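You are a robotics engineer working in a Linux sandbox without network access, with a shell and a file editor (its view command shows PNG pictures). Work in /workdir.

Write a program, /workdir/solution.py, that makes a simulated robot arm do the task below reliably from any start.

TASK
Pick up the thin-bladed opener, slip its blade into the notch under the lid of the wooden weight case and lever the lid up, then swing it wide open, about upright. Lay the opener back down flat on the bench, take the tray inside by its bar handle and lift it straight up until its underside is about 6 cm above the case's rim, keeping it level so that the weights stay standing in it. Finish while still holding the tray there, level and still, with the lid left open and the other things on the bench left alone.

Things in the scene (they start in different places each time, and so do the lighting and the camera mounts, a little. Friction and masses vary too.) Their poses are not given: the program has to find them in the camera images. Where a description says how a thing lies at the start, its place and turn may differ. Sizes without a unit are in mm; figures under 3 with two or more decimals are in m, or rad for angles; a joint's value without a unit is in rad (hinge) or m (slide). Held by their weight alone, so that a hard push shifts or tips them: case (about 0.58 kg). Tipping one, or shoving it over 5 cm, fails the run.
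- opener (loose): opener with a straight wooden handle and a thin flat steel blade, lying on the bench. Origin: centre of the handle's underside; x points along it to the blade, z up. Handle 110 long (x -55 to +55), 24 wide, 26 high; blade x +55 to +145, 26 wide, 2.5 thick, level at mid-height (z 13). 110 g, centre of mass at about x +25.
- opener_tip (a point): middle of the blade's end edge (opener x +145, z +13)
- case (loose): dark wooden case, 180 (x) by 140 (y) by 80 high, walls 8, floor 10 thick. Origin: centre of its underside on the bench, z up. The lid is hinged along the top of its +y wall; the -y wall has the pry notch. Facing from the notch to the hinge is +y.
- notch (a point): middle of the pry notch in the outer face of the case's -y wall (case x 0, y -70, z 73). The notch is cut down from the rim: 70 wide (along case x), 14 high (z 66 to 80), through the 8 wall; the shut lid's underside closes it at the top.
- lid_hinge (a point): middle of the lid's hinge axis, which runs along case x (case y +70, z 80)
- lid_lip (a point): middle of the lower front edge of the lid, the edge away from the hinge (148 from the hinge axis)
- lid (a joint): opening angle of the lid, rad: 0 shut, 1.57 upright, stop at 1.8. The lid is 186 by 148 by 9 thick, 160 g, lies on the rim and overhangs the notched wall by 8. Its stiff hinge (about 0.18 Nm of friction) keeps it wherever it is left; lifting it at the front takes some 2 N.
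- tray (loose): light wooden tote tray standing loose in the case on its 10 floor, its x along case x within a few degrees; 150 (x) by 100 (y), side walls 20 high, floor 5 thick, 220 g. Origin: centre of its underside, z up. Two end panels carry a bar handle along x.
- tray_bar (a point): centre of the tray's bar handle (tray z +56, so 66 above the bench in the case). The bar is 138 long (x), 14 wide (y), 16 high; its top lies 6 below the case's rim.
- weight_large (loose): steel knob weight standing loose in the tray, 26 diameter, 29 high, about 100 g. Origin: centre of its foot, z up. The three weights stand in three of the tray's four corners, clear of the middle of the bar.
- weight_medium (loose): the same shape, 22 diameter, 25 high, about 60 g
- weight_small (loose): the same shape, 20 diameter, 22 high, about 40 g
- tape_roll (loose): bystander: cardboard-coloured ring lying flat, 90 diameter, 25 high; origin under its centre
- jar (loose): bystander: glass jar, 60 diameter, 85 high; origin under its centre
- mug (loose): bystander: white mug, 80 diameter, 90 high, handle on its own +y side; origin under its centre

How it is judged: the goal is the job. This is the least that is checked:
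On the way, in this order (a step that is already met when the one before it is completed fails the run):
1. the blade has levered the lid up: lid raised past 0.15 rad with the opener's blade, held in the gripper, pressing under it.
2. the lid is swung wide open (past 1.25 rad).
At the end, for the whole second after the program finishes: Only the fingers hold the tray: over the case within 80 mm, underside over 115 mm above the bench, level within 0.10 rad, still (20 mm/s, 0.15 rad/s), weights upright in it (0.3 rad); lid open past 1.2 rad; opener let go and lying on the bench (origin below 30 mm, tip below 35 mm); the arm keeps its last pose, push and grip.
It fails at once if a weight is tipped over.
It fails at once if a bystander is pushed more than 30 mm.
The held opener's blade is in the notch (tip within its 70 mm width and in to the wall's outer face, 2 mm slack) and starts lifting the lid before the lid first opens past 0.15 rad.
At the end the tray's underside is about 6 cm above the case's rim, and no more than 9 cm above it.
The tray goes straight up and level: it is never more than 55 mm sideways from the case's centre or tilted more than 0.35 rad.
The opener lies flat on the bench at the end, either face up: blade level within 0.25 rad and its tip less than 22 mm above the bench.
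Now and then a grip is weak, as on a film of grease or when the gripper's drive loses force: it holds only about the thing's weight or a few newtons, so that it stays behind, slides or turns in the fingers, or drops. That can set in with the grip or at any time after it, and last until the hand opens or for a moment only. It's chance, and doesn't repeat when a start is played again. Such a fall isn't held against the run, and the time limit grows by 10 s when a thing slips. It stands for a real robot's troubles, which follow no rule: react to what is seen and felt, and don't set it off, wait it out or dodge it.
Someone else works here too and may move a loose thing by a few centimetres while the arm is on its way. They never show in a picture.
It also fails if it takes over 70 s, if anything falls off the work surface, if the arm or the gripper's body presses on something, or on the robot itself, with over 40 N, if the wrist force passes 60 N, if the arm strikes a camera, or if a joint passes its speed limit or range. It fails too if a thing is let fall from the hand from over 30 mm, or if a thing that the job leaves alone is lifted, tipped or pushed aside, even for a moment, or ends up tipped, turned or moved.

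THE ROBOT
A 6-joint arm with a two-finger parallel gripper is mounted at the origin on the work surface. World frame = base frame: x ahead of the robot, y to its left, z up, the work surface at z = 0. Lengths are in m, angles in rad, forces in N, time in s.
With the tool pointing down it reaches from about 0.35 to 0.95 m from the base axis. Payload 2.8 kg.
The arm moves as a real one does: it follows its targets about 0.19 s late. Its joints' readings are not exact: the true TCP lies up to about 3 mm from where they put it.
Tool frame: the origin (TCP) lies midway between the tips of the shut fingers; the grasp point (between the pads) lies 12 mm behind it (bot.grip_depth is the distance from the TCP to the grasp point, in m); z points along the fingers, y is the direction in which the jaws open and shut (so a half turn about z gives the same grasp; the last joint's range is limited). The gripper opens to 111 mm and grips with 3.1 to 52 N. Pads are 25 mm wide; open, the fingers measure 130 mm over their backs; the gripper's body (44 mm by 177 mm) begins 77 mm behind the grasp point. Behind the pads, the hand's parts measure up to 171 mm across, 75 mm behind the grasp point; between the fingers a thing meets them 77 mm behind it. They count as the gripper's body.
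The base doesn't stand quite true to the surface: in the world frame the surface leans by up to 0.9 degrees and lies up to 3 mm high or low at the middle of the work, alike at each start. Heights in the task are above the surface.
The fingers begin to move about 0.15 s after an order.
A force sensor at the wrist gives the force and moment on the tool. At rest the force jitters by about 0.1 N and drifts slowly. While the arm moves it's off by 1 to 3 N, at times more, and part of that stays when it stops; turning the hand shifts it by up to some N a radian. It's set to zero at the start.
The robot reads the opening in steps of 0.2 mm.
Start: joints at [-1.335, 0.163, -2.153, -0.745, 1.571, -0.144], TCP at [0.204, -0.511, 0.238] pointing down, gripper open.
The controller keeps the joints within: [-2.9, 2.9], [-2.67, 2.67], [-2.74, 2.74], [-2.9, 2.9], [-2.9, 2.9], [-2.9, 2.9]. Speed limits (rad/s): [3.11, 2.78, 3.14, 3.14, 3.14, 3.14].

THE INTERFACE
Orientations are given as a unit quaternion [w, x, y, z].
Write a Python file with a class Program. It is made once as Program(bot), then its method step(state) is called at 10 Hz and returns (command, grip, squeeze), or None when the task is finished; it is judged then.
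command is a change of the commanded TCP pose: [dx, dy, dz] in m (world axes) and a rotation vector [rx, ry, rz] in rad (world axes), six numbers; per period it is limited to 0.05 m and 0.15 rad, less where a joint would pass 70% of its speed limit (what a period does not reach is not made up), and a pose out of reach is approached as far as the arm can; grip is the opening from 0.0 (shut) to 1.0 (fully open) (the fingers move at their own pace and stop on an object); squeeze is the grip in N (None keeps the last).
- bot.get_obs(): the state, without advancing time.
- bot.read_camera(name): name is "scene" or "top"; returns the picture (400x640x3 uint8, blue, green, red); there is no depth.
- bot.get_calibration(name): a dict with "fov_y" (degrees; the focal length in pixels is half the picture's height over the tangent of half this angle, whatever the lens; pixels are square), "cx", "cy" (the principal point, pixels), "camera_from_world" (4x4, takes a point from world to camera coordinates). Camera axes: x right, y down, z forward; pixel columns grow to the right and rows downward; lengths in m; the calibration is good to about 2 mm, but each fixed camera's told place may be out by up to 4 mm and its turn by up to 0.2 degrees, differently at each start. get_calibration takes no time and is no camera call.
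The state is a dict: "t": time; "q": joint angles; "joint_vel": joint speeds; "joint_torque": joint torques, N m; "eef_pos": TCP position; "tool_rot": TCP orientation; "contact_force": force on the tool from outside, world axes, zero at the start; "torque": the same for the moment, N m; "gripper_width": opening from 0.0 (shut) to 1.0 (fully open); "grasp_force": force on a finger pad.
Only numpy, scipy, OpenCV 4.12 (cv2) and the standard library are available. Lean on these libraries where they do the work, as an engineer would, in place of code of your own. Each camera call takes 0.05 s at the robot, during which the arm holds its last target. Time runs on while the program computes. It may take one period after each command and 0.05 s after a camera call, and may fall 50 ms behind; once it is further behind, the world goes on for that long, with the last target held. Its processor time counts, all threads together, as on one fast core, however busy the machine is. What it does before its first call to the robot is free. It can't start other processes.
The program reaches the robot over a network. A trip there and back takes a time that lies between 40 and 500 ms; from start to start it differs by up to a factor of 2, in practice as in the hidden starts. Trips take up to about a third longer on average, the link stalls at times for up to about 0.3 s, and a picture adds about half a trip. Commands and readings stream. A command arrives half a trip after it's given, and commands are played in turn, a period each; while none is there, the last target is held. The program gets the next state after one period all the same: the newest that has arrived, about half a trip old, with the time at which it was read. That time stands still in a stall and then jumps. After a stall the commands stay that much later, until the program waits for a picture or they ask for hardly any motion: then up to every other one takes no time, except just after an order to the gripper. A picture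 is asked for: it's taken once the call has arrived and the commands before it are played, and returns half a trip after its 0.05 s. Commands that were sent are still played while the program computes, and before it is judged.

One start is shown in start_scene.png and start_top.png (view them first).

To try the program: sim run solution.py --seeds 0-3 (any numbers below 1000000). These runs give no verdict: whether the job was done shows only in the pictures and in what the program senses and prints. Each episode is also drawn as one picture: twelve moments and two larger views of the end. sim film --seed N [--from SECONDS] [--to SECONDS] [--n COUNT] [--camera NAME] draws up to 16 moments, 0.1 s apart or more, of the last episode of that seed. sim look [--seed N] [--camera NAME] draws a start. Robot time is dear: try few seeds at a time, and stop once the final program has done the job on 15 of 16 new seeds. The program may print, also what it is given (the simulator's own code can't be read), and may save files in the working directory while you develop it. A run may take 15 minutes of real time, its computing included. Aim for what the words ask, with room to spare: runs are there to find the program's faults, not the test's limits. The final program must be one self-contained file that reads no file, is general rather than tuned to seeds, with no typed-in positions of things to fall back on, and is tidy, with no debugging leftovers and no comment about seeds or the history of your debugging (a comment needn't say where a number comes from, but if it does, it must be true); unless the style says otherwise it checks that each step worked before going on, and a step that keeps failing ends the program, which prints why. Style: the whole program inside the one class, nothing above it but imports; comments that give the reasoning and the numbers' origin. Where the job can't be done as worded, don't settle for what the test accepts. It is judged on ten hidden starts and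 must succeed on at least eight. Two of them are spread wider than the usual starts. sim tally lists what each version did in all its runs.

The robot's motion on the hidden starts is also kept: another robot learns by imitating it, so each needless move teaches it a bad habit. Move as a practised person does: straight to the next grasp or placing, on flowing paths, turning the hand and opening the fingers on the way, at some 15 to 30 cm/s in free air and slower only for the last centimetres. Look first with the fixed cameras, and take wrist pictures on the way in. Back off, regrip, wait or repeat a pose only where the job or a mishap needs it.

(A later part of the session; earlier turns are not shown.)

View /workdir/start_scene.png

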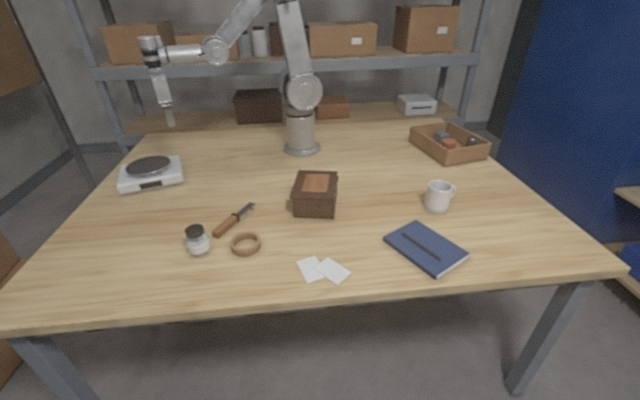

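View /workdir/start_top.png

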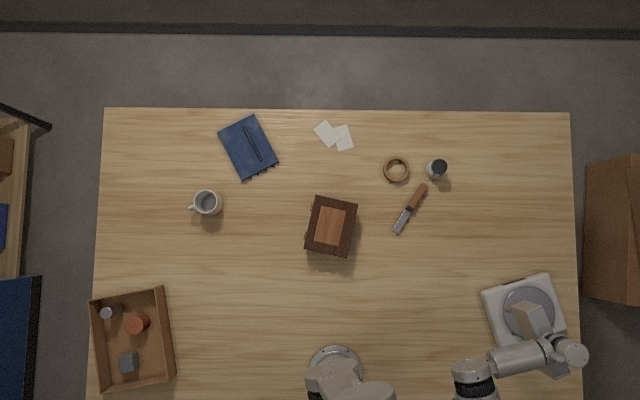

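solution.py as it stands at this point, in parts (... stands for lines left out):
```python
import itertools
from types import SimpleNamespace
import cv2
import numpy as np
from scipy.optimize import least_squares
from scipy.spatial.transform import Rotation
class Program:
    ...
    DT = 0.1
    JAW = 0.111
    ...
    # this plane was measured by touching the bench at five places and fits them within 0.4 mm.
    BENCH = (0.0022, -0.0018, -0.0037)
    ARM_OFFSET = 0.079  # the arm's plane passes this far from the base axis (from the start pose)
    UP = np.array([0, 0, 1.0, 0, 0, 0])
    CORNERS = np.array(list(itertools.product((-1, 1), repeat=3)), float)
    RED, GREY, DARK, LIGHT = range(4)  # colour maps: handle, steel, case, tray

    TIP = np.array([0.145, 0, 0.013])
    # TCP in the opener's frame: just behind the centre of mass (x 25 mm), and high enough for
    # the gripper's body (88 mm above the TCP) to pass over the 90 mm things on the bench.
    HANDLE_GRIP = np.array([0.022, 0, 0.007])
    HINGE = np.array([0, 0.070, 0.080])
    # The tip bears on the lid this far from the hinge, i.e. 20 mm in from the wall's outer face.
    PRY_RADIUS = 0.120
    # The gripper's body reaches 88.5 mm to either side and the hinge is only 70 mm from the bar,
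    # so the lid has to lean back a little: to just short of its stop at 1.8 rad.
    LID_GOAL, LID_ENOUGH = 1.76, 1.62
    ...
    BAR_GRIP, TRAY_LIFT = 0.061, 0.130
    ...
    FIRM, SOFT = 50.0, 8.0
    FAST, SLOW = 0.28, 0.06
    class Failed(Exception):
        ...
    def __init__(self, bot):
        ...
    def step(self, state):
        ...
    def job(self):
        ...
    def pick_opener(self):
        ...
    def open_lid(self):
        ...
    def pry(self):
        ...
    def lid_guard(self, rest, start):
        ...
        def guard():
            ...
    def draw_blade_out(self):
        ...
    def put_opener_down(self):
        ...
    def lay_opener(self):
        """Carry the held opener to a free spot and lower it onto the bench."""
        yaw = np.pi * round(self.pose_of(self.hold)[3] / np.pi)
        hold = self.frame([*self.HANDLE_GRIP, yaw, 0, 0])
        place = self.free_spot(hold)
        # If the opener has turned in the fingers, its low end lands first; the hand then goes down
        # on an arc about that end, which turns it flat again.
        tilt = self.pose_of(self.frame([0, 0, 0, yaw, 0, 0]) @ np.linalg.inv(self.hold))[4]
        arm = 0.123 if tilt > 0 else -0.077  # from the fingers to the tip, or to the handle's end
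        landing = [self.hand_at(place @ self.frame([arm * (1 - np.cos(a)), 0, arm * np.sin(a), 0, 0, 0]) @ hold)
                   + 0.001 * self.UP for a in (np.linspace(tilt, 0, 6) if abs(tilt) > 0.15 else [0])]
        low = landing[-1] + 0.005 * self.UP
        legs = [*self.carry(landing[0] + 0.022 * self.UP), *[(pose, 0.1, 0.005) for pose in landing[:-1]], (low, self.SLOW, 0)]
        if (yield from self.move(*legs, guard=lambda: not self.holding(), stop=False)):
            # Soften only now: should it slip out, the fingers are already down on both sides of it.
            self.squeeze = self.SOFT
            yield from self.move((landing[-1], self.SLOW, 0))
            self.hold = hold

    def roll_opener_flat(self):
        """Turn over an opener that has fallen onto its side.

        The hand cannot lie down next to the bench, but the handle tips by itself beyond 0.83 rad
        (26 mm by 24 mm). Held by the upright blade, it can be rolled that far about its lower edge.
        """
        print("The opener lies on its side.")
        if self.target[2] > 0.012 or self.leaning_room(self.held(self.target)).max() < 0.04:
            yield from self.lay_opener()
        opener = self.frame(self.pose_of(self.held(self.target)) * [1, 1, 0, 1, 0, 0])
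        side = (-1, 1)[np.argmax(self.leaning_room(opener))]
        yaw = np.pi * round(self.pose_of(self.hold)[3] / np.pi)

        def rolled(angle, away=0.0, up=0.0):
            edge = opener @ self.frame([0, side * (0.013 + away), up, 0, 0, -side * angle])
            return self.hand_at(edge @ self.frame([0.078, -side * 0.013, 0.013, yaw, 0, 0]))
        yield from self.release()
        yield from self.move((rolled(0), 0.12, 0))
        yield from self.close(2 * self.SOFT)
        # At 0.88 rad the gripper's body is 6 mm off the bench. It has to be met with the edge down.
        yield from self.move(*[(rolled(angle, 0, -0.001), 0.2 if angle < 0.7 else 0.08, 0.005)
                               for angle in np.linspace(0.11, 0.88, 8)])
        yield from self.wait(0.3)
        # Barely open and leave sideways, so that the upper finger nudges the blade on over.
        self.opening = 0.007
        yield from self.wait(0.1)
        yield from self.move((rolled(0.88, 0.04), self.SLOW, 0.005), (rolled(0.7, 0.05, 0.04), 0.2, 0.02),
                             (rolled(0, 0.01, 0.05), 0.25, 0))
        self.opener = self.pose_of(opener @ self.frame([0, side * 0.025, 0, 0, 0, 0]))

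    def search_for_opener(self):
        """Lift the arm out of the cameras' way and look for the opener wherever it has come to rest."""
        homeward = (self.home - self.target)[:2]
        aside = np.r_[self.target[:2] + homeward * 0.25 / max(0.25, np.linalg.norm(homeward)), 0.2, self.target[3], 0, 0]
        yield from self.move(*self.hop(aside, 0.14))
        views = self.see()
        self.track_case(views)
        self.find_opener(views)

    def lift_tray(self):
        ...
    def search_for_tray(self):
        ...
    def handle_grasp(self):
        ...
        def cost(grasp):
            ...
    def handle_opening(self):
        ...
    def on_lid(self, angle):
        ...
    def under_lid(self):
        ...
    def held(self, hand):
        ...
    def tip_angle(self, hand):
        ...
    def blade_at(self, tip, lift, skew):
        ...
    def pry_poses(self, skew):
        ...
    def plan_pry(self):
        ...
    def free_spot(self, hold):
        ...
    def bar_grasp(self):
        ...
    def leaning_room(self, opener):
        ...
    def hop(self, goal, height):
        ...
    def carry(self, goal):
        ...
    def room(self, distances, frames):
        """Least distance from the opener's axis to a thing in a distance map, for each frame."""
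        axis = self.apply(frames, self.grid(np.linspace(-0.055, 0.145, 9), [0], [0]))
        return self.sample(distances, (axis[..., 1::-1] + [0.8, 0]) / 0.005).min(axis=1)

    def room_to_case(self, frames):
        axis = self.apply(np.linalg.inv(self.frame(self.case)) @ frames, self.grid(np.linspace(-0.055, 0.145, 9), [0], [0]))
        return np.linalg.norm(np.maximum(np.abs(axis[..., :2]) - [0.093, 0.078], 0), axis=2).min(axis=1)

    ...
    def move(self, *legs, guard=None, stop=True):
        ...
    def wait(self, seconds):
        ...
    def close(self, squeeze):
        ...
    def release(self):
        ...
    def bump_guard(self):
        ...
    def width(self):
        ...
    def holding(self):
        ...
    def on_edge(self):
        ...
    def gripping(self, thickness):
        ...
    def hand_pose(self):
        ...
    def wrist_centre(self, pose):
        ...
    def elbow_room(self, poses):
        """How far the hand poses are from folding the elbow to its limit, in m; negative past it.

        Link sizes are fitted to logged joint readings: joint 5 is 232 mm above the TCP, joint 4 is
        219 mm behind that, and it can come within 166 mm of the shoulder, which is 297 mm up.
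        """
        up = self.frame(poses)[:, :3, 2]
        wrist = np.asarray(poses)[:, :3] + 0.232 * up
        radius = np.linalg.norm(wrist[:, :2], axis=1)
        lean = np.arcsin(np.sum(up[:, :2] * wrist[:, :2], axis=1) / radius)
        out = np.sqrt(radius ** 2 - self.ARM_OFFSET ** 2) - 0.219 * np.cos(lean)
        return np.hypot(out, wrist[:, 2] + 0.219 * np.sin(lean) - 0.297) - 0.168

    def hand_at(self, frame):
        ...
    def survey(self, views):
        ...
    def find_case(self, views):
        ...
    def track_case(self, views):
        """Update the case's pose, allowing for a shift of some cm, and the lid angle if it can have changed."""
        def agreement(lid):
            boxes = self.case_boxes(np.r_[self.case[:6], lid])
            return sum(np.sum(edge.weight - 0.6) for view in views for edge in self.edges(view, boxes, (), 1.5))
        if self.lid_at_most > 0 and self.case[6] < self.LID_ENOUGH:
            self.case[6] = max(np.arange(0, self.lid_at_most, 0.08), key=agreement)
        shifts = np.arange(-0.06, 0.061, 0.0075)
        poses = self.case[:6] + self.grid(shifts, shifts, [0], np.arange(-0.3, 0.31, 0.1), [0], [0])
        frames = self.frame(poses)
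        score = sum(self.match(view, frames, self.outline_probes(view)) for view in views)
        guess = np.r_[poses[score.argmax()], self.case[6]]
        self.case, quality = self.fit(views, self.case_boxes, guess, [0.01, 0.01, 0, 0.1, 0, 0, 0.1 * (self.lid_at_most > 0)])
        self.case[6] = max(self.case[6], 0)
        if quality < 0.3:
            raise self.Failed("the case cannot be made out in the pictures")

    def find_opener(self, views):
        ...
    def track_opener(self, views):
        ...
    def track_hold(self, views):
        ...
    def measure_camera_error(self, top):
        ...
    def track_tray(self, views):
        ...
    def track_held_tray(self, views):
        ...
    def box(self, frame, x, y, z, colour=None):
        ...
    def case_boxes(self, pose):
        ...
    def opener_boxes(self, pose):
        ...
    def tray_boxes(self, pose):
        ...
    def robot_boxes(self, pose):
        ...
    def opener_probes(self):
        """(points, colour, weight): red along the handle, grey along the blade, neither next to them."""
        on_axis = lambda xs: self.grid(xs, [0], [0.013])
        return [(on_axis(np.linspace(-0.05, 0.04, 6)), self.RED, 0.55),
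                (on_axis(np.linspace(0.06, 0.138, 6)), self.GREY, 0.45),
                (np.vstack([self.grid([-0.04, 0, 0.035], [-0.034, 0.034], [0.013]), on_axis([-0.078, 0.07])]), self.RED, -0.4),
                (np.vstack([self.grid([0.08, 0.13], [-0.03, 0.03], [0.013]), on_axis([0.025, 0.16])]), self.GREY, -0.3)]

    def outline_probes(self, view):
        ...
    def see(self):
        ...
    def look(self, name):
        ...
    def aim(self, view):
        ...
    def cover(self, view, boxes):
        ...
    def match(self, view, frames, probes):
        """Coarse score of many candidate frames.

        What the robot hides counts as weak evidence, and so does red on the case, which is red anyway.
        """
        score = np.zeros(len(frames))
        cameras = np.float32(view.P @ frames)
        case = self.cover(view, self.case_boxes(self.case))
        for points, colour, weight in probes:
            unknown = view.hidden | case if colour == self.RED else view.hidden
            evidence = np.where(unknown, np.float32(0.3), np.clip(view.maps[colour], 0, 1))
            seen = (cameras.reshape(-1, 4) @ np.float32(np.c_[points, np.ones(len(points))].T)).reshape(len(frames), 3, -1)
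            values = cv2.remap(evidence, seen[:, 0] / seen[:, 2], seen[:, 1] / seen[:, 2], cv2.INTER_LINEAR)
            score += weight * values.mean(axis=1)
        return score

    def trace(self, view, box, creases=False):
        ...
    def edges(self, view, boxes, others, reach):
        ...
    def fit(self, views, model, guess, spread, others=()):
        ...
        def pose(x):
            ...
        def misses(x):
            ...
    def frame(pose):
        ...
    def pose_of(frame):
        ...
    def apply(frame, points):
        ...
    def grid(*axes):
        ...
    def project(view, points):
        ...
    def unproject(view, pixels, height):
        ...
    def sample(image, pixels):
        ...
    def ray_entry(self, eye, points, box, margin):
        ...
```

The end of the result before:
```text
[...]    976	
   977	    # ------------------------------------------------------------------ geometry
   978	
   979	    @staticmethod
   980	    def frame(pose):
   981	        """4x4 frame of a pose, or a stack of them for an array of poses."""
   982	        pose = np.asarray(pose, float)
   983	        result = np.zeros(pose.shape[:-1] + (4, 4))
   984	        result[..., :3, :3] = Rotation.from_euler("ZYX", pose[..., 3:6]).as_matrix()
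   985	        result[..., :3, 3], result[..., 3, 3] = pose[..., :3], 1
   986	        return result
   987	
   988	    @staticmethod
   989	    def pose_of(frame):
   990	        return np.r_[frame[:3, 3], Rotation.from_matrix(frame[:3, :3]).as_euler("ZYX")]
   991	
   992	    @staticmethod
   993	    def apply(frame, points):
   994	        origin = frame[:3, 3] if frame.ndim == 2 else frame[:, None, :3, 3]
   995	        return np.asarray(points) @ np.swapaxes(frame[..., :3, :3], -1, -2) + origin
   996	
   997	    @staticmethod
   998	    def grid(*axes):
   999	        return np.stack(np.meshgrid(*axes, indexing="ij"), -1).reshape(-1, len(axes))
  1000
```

```bash
cd /workdir && cat -n solution.py | sed -n '705,765p;998,1040p'; cat dev/ed.py; sim tally
```

```text
   705	        return score.max() > 0.2
   706	
   707	    def track_hold(self, views):
   708	        """Measure how the opener sits in the fingers. True if it has not turned or sunk."""
   709	        pad = self.frame([*self.pose_of(self.hold)[:2], 0.016, 0, 0, 0])
   710	        gripped = self.held(views[-1].hand) @ pad
   711	        placed = lambda slip: gripped @ self.frame(slip) @ np.linalg.inv(pad)
   712	        slips = self.grid(np.arange(-0.03, 0.031, 0.006), [0], [-0.008, -0.004, 0, 0.004], [0],
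   713	                          np.arange(-1.3, 1.55, 0.05), [0])
   714	        # A tilt shows from the side; from above it looks like a blade partly hidden by the lid.
   715	        score = sum(share * self.match(view, placed(slips), self.opener_probes()) for share, view in zip((0.15, 1), views))
   716	        guess = slips[np.argmax(score - np.abs(slips) @ [1, 0, 5, 0, 0, 0] - 0.03 * (np.abs(slips[:, 4]) > 0.01))]
   717	        slip, _ = self.fit(views, lambda p: self.opener_boxes(self.pose_of(placed(p))), guess,
   718	                           [0.01, 0.004, 0.002, 0, 0.1, 0], self.case_boxes(self.case))
   719	        # The arm knows the blade's height better than the cameras do (they are good to some 4 mm
   720	        # at the tip), so a small reading corrects only its place along the handle.
   721	        steady = abs(slip[4]) < 0.09 * self.doubt and abs(slip[2] - 0.123 * slip[4]) < 0.010 * self.doubt
   722	        slip *= [1, 0, not steady, 0, not steady, 0]
   723	        self.hold = pad @ np.linalg.inv(self.frame(slip)) @ np.linalg.inv(pad) @ self.hold
   724	        return steady and abs(slip[0]) < 0.025
   725	
   726	    def measure_camera_error(self, top):
   727	        """The held opener is centred in the jaws, so any sideways offset in the picture is the camera's."""
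   728	        opener = self.held(top.hand)
   729	        model = lambda offset: self.opener_boxes(self.pose_of(opener @ self.frame(offset)))
   730	        self.camera_error = opener[:3, 1] * self.fit([top], model, np.zeros(6), [0.01, 0.01, 0, 0, 0, 0])[0][1]
   731	
   732	    def track_tray(self, views):
   733	        """Locate the tray in the open case, where it has only some 10 mm of play."""
   734	        if self.case[6] < self.LID_ENOUGH:
   735	            return
   736	        case = self.frame(self.case)
   737	        walls = [self.box(case, x, y, (0, 80)) for x, y in (((-90, -82), (-70, 70)), ((82, 90), (-70, 70)),
   738	                                                            ((-90, 90), (-70, -62)), ((-90, 90), (62, 70)))]
   739	        self.tray, quality = self.fit(views[:1], self.tray_boxes, self.case[:6] + 0.010 * self.UP,
   740	                                      [0.005, 0.007, 0, 0.05, 0, 0], walls + self.case_boxes(self.case)[1:])
   741	        if quality < 0.15:
   742	            raise self.Failed("the tray is not to be seen standing in the case")
   743	        # The pictures show the weights about 45 mm along and 29 mm across from the tray's middle. The
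   744	        # more grey a corner has, the heavier its weight: that gives the centre of mass along the bar.
   745	        corners = self.grid([-0.045, 0.045], [-0.029, 0.029], [0.02])
   746	        patches = corners[:, None] + self.grid(np.linspace(-0.018, 0.018, 13), np.linspace(-0.014, 0.014, 11), [0])
   747	        pixels = self.project(views[0], self.apply(self.frame(self.tray), patches))
   748	        grey = np.clip(self.sample(views[0].maps[self.GREY], pixels), 1e-6, 0.5)
   749	        places = np.average(patches[..., 0], weights=grey, axis=1)
   750	        self.balance = places[np.argsort(grey.sum(axis=1))] @ [0, 40, 60, 100] / 420
   751	
   752	    def track_held_tray(self, views):
   753	        """Measure how the tray hangs in the fingers. True if it is level.
   754	
   755	        It is as light as the bench, so no one colour outlines it. Instead all its edges are laid
   756	        over the pictures at a range of tilts, and scored by the change in brightness across them.
   757	        """
   758	        pad = self.frame([self.hold[0, 3], 0, 0.057, 0, 0, 0])
   759	        gripped = self.held(views[-1].hand) @ pad
   760	        boxes = self.tray_boxes(self.pose_of(gripped @ np.linalg.inv(pad)))
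   761	        near = np.arange(-0.005, 0.0051, 0.0025)
   762	        slips = self.grid(near, near, near - 0.0025, [0], np.sinh(np.arange(-10, 11) * 0.16) / 2.6, [0])
   763	        moves = gripped @ self.frame(slips) @ np.linalg.inv(gripped)
   764	        scores = []
   765	        for view, box in itertools.product(views, boxes):
   998	    def grid(*axes):
   999	        return np.stack(np.meshgrid(*axes, indexing="ij"), -1).reshape(-1, len(axes))
  1000	
  1001	    @staticmethod
  1002	    def project(view, points):
  1003	        seen = points @ view.P[:, :3].T + view.P[:, 3]
  1004	        return seen[..., :2] / seen[..., 2:]
  1005	
  1006	    @staticmethod
  1007	    def unproject(view, pixels, height):
  1008	        rays = np.c_[pixels, np.ones(len(pixels))] @ np.linalg.inv(view.P[:, :3]).T
  1009	        return view.eye + rays * (height - view.eye[2]) / rays[:, 2:]
  1010	
  1011	    @staticmethod
  1012	    def sample(image, pixels):
  1013	        return cv2.remap(image, pixels.astype(np.float32), None, cv2.INTER_LINEAR, borderMode=cv2.BORDER_REPLICATE)
  1014	
  1015	    def ray_entry(self, eye, points, box, margin):
  1016	        """Share of the way from the eye to each point at which the ray enters the box; inf if it misses."""
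  1017	        back = np.linalg.inv(box.frame)
  1018	        start = self.apply(back, eye)
  1019	        rays = self.apply(back, points) - start + 1e-12
  1020	        faces = np.stack([(side * (box.half + margin) - start) / rays for side in (-1, 1)])
  1021	        enter, leave = faces.min(axis=0).max(axis=1), faces.max(axis=0).min(axis=1)
  1022	        return np.where(enter < leave, enter, np.inf)
s=open('/workdir/solution.py').read()
def rep(a,b):
    global s
    assert s.count(a)==1,(s.count(a),a)
    s=s.replace(a,b)
def between(a,b,new):
    global s
    i=s.index(a);j=s.index(b,i);s=s[:i]+new+s[j:]
def save(): open('/workdir/solution.py','w').write(s)
version 1, dev/cap.py: 2 runs, on seeds 0-1; peak wrist force 0 N, highest fall 0 mm, largest shift of a thing to be left alone 0 mm
version 2, dev/cap.py: 18 runs, on seeds 2-19; peak wrist force 0 N, highest fall 0 mm, largest shift of a thing to be left alone 0 mm
version 3, dev/touch.py: 3 runs, on seeds 4-5,13; peak wrist force 62 N, highest fall 0 mm, largest shift of a thing to be left alone 0 mm
version 4, dev/logged.py: 2 runs, on seeds 2,7; peak wrist force 7 N, highest fall 0 mm, largest shift of a thing to be left alone 0 mm
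version 5, dev/logged.py: 4 runs, on seeds 0-1,6,13; peak wrist force 17 N, highest fall 4 mm, largest shift of a thing to be left alone 0 mm
version 6, dev/logged.py: 4 runs, on seeds 3-5,8; peak wrist force 13 N, highest fall 26 mm, largest shift of a thing to be left alone 0 mm
version 7, dev/logged.py: 4 runs, on seeds 5,9-11; peak wrist force 10 N, highest fall 55 mm, largest shift of a thing to be left alone 0 mm
version 8, dev/logged.py: 4 runs, on seeds 5,11-12,14; peak wrist force 16 N, highest fall 74 mm, largest shift of a thing to be left alone 0 mm
version 9, dev/logged.py: 2 runs, on seeds 15,19; peak wrist force 10 N, highest fall 0 mm, largest shift of a thing to be left alone 0 mm
The program as it stands hasn't run.
```

```bash
cd /workdir/dev && cat > e_final.py <<'EOF'
from ed import *
import ed
rep('''        legs = [*self.carry(landing[0] + 0.022 * self.UP), *[(pose, 0.1, 0.005) for pose in landing[:-1]], (low, self.SLOW, 0)]
''','''        legs = self.carry(landing[0] + 0.022 * self.UP)
        legs += [(pose, 0.1, 0.005) for pose in landing[:-1]] + [(low, self.SLOW, 0)]
''')
rep('''        aside = np.r_[self.target[:2] + homeward * 0.25 / max(0.25, np.linalg.norm(homeward)), 0.2, self.target[3], 0, 0]
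        yield from self.move(*self.hop(aside, 0.14))
''','''        aside = self.target[:2] + homeward * 0.25 / max(0.25, np.linalg.norm(homeward))
        yield from self.move(*self.hop(np.r_[aside, 0.2, self.target[3], 0, 0], 0.14))
''')
rep('''        axis = self.apply(frames, self.grid(np.linspace(-0.055, 0.145, 9), [0], [0]))
        return self.sample(distances, (axis[..., 1::-1] + [0.8, 0]) / 0.005).min(axis=1)
''','''        axis = self.apply(frames, self.AXIS)
        return self.sample(distances, (axis[..., 1::-1] + [0.8, 0]) / 0.005).min(axis=1)
''')
rep('''        axis = self.apply(np.linalg.inv(self.frame(self.case)) @ frames, self.grid(np.linspace(-0.055, 0.145, 9), [0], [0]))
''','''        axis = self.apply(np.linalg.inv(self.frame(self.case)) @ frames, self.AXIS)
''')
rep('''    TIP = np.array([0.145, 0, 0.013])
''','''    TIP = np.array([0.145, 0, 0.013])
    AXIS = np.linspace([-0.055, 0, 0], [0.145, 0, 0], 9)  # points along the opener, from end to end
''')
rep('''        self.case, quality = self.fit(views, self.case_boxes, guess, [0.01, 0.01, 0, 0.1, 0, 0, 0.1 * (self.lid_at_most > 0)])
''','''        spread = [0.01, 0.01, 0, 0.1, 0, 0, 0.1 * (self.lid_at_most > 0)]
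        self.case, quality = self.fit(views, self.case_boxes, guess, spread)
''')
rep('''        score = sum(share * self.match(view, placed(slips), self.opener_probes()) for share, view in zip((0.15, 1), views))
''','''        score = sum(share * self.match(view, placed(slips), self.opener_probes())
                    for share, view in zip((0.15, 1), views))
''')
rep('''        return [(on_axis(np.linspace(-0.05, 0.04, 6)), self.RED, 0.55),
                (on_axis(np.linspace(0.06, 0.138, 6)), self.GREY, 0.45),
                (np.vstack([self.grid([-0.04, 0, 0.035], [-0.034, 0.034], [0.013]), on_axis([-0.078, 0.07])]), self.RED, -0.4),
                (np.vstack([self.grid([0.08, 0.13], [-0.03, 0.03], [0.013]), on_axis([0.025, 0.16])]), self.GREY, -0.3)]
''','''        by_handle = np.vstack([self.grid([-0.04, 0, 0.035], [-0.034, 0.034], [0.013]), on_axis([-0.078, 0.07])])
        by_blade = np.vstack([self.grid([0.08, 0.13], [-0.03, 0.03], [0.013]), on_axis([0.025, 0.16])])
        return [(on_axis(np.linspace(-0.05, 0.04, 6)), self.RED, 0.55), (by_handle, self.RED, -0.4),
                (on_axis(np.linspace(0.06, 0.138, 6)), self.GREY, 0.45), (by_blade, self.GREY, -0.3)]
''')
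rep('''            seen = (cameras.reshape(-1, 4) @ np.float32(np.c_[points, np.ones(len(points))].T)).reshape(len(frames), 3, -1)
''','''            seen = cameras.reshape(-1, 4) @ np.float32(np.c_[points, np.ones(len(points))].T)
            seen = seen.reshape(len(frames), 3, -1)
''')
rep('''        # At 0.88 rad the gripper's body is 6 mm off the bench. It has to be met with the edge down.
''','''        # At 0.88 rad the gripper's body is 6 mm off the bench. The handle's edge is aimed 1 mm low,
        # so that it is sure to rest on the bench when the fingers let go.
''')
rep('''        219 mm behind that, and it can come within 166 mm of the shoulder, which is 297 mm up.
''','''        219 mm behind that, and it can come within 166 mm of the shoulder, which is 297 mm up.
        A margin of 2 mm is added to that.
''')
save()
EOF
python3 e_final.py; cd ..; awk 'length>120{print FILENAME": "FNR}' solution.py; python3 -m pyflakes solution.py 2>&1 | head; python3 -c "import solution"; sim run solution.py --seeds 100-103
```

```text
seed 100: ran (19.93 s, 0.25 s of it while the program computed)
  peaks (forces smoothed over 0.04 s; joint_speed as a share of its limit): {'wrist_N': 6.96, 'joint_speed': 0.37}
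  printed:
    Done: the lid is open, the opener lies on the bench and the tray is held up.
seed 101: ran (18.73 s, 0.26 s of it while the program computed)
  peaks (forces smoothed over 0.04 s; joint_speed as a share of its limit): {'wrist_N': 9.92, 'joint_speed': 0.35}
  printed:
    Done: the lid is open, the opener lies on the bench and the tray is held up.
seed 102: ran (19.86 s, 0.25 s of it while the program computed)
  peaks (forces smoothed over 0.04 s; joint_speed as a share of its limit): {'wrist_N': 4.61, 'joint_speed': 0.42}; upsets: ['opener was moved 26 mm at 1.8 s']
  printed:
    Done: the lid is open, the opener lies on the bench and the tray is held up.
seed 103: ran (19.04 s, 0.27 s of it while the program computed)
  peaks (forces smoothed over 0.04 s; joint_speed as a share of its limit): {'wrist_N': 9.86, 'joint_speed': 0.35}; upsets: ['opener was moved 18 mm at 1.6 s']
  printed:
    Done: the lid is open, the opener lies on the bench and the tray is held up.
seed 100 drawn, picture: /workdir/pics/film_47_100.png
seed 101 drawn, picture: /workdir/pics/film_47_101.png
seed 102 drawn, picture: /workdir/pics/film_47_102.png
seed 103 drawn, picture: /workdir/pics/film_47_103.png
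4 run
```

View /workdir/pics/film_47_100.png

View /workdir/pics/film_47_101.png

View /workdir/pics/film_47_102.png

View /workdir/pics/film_47_103.png

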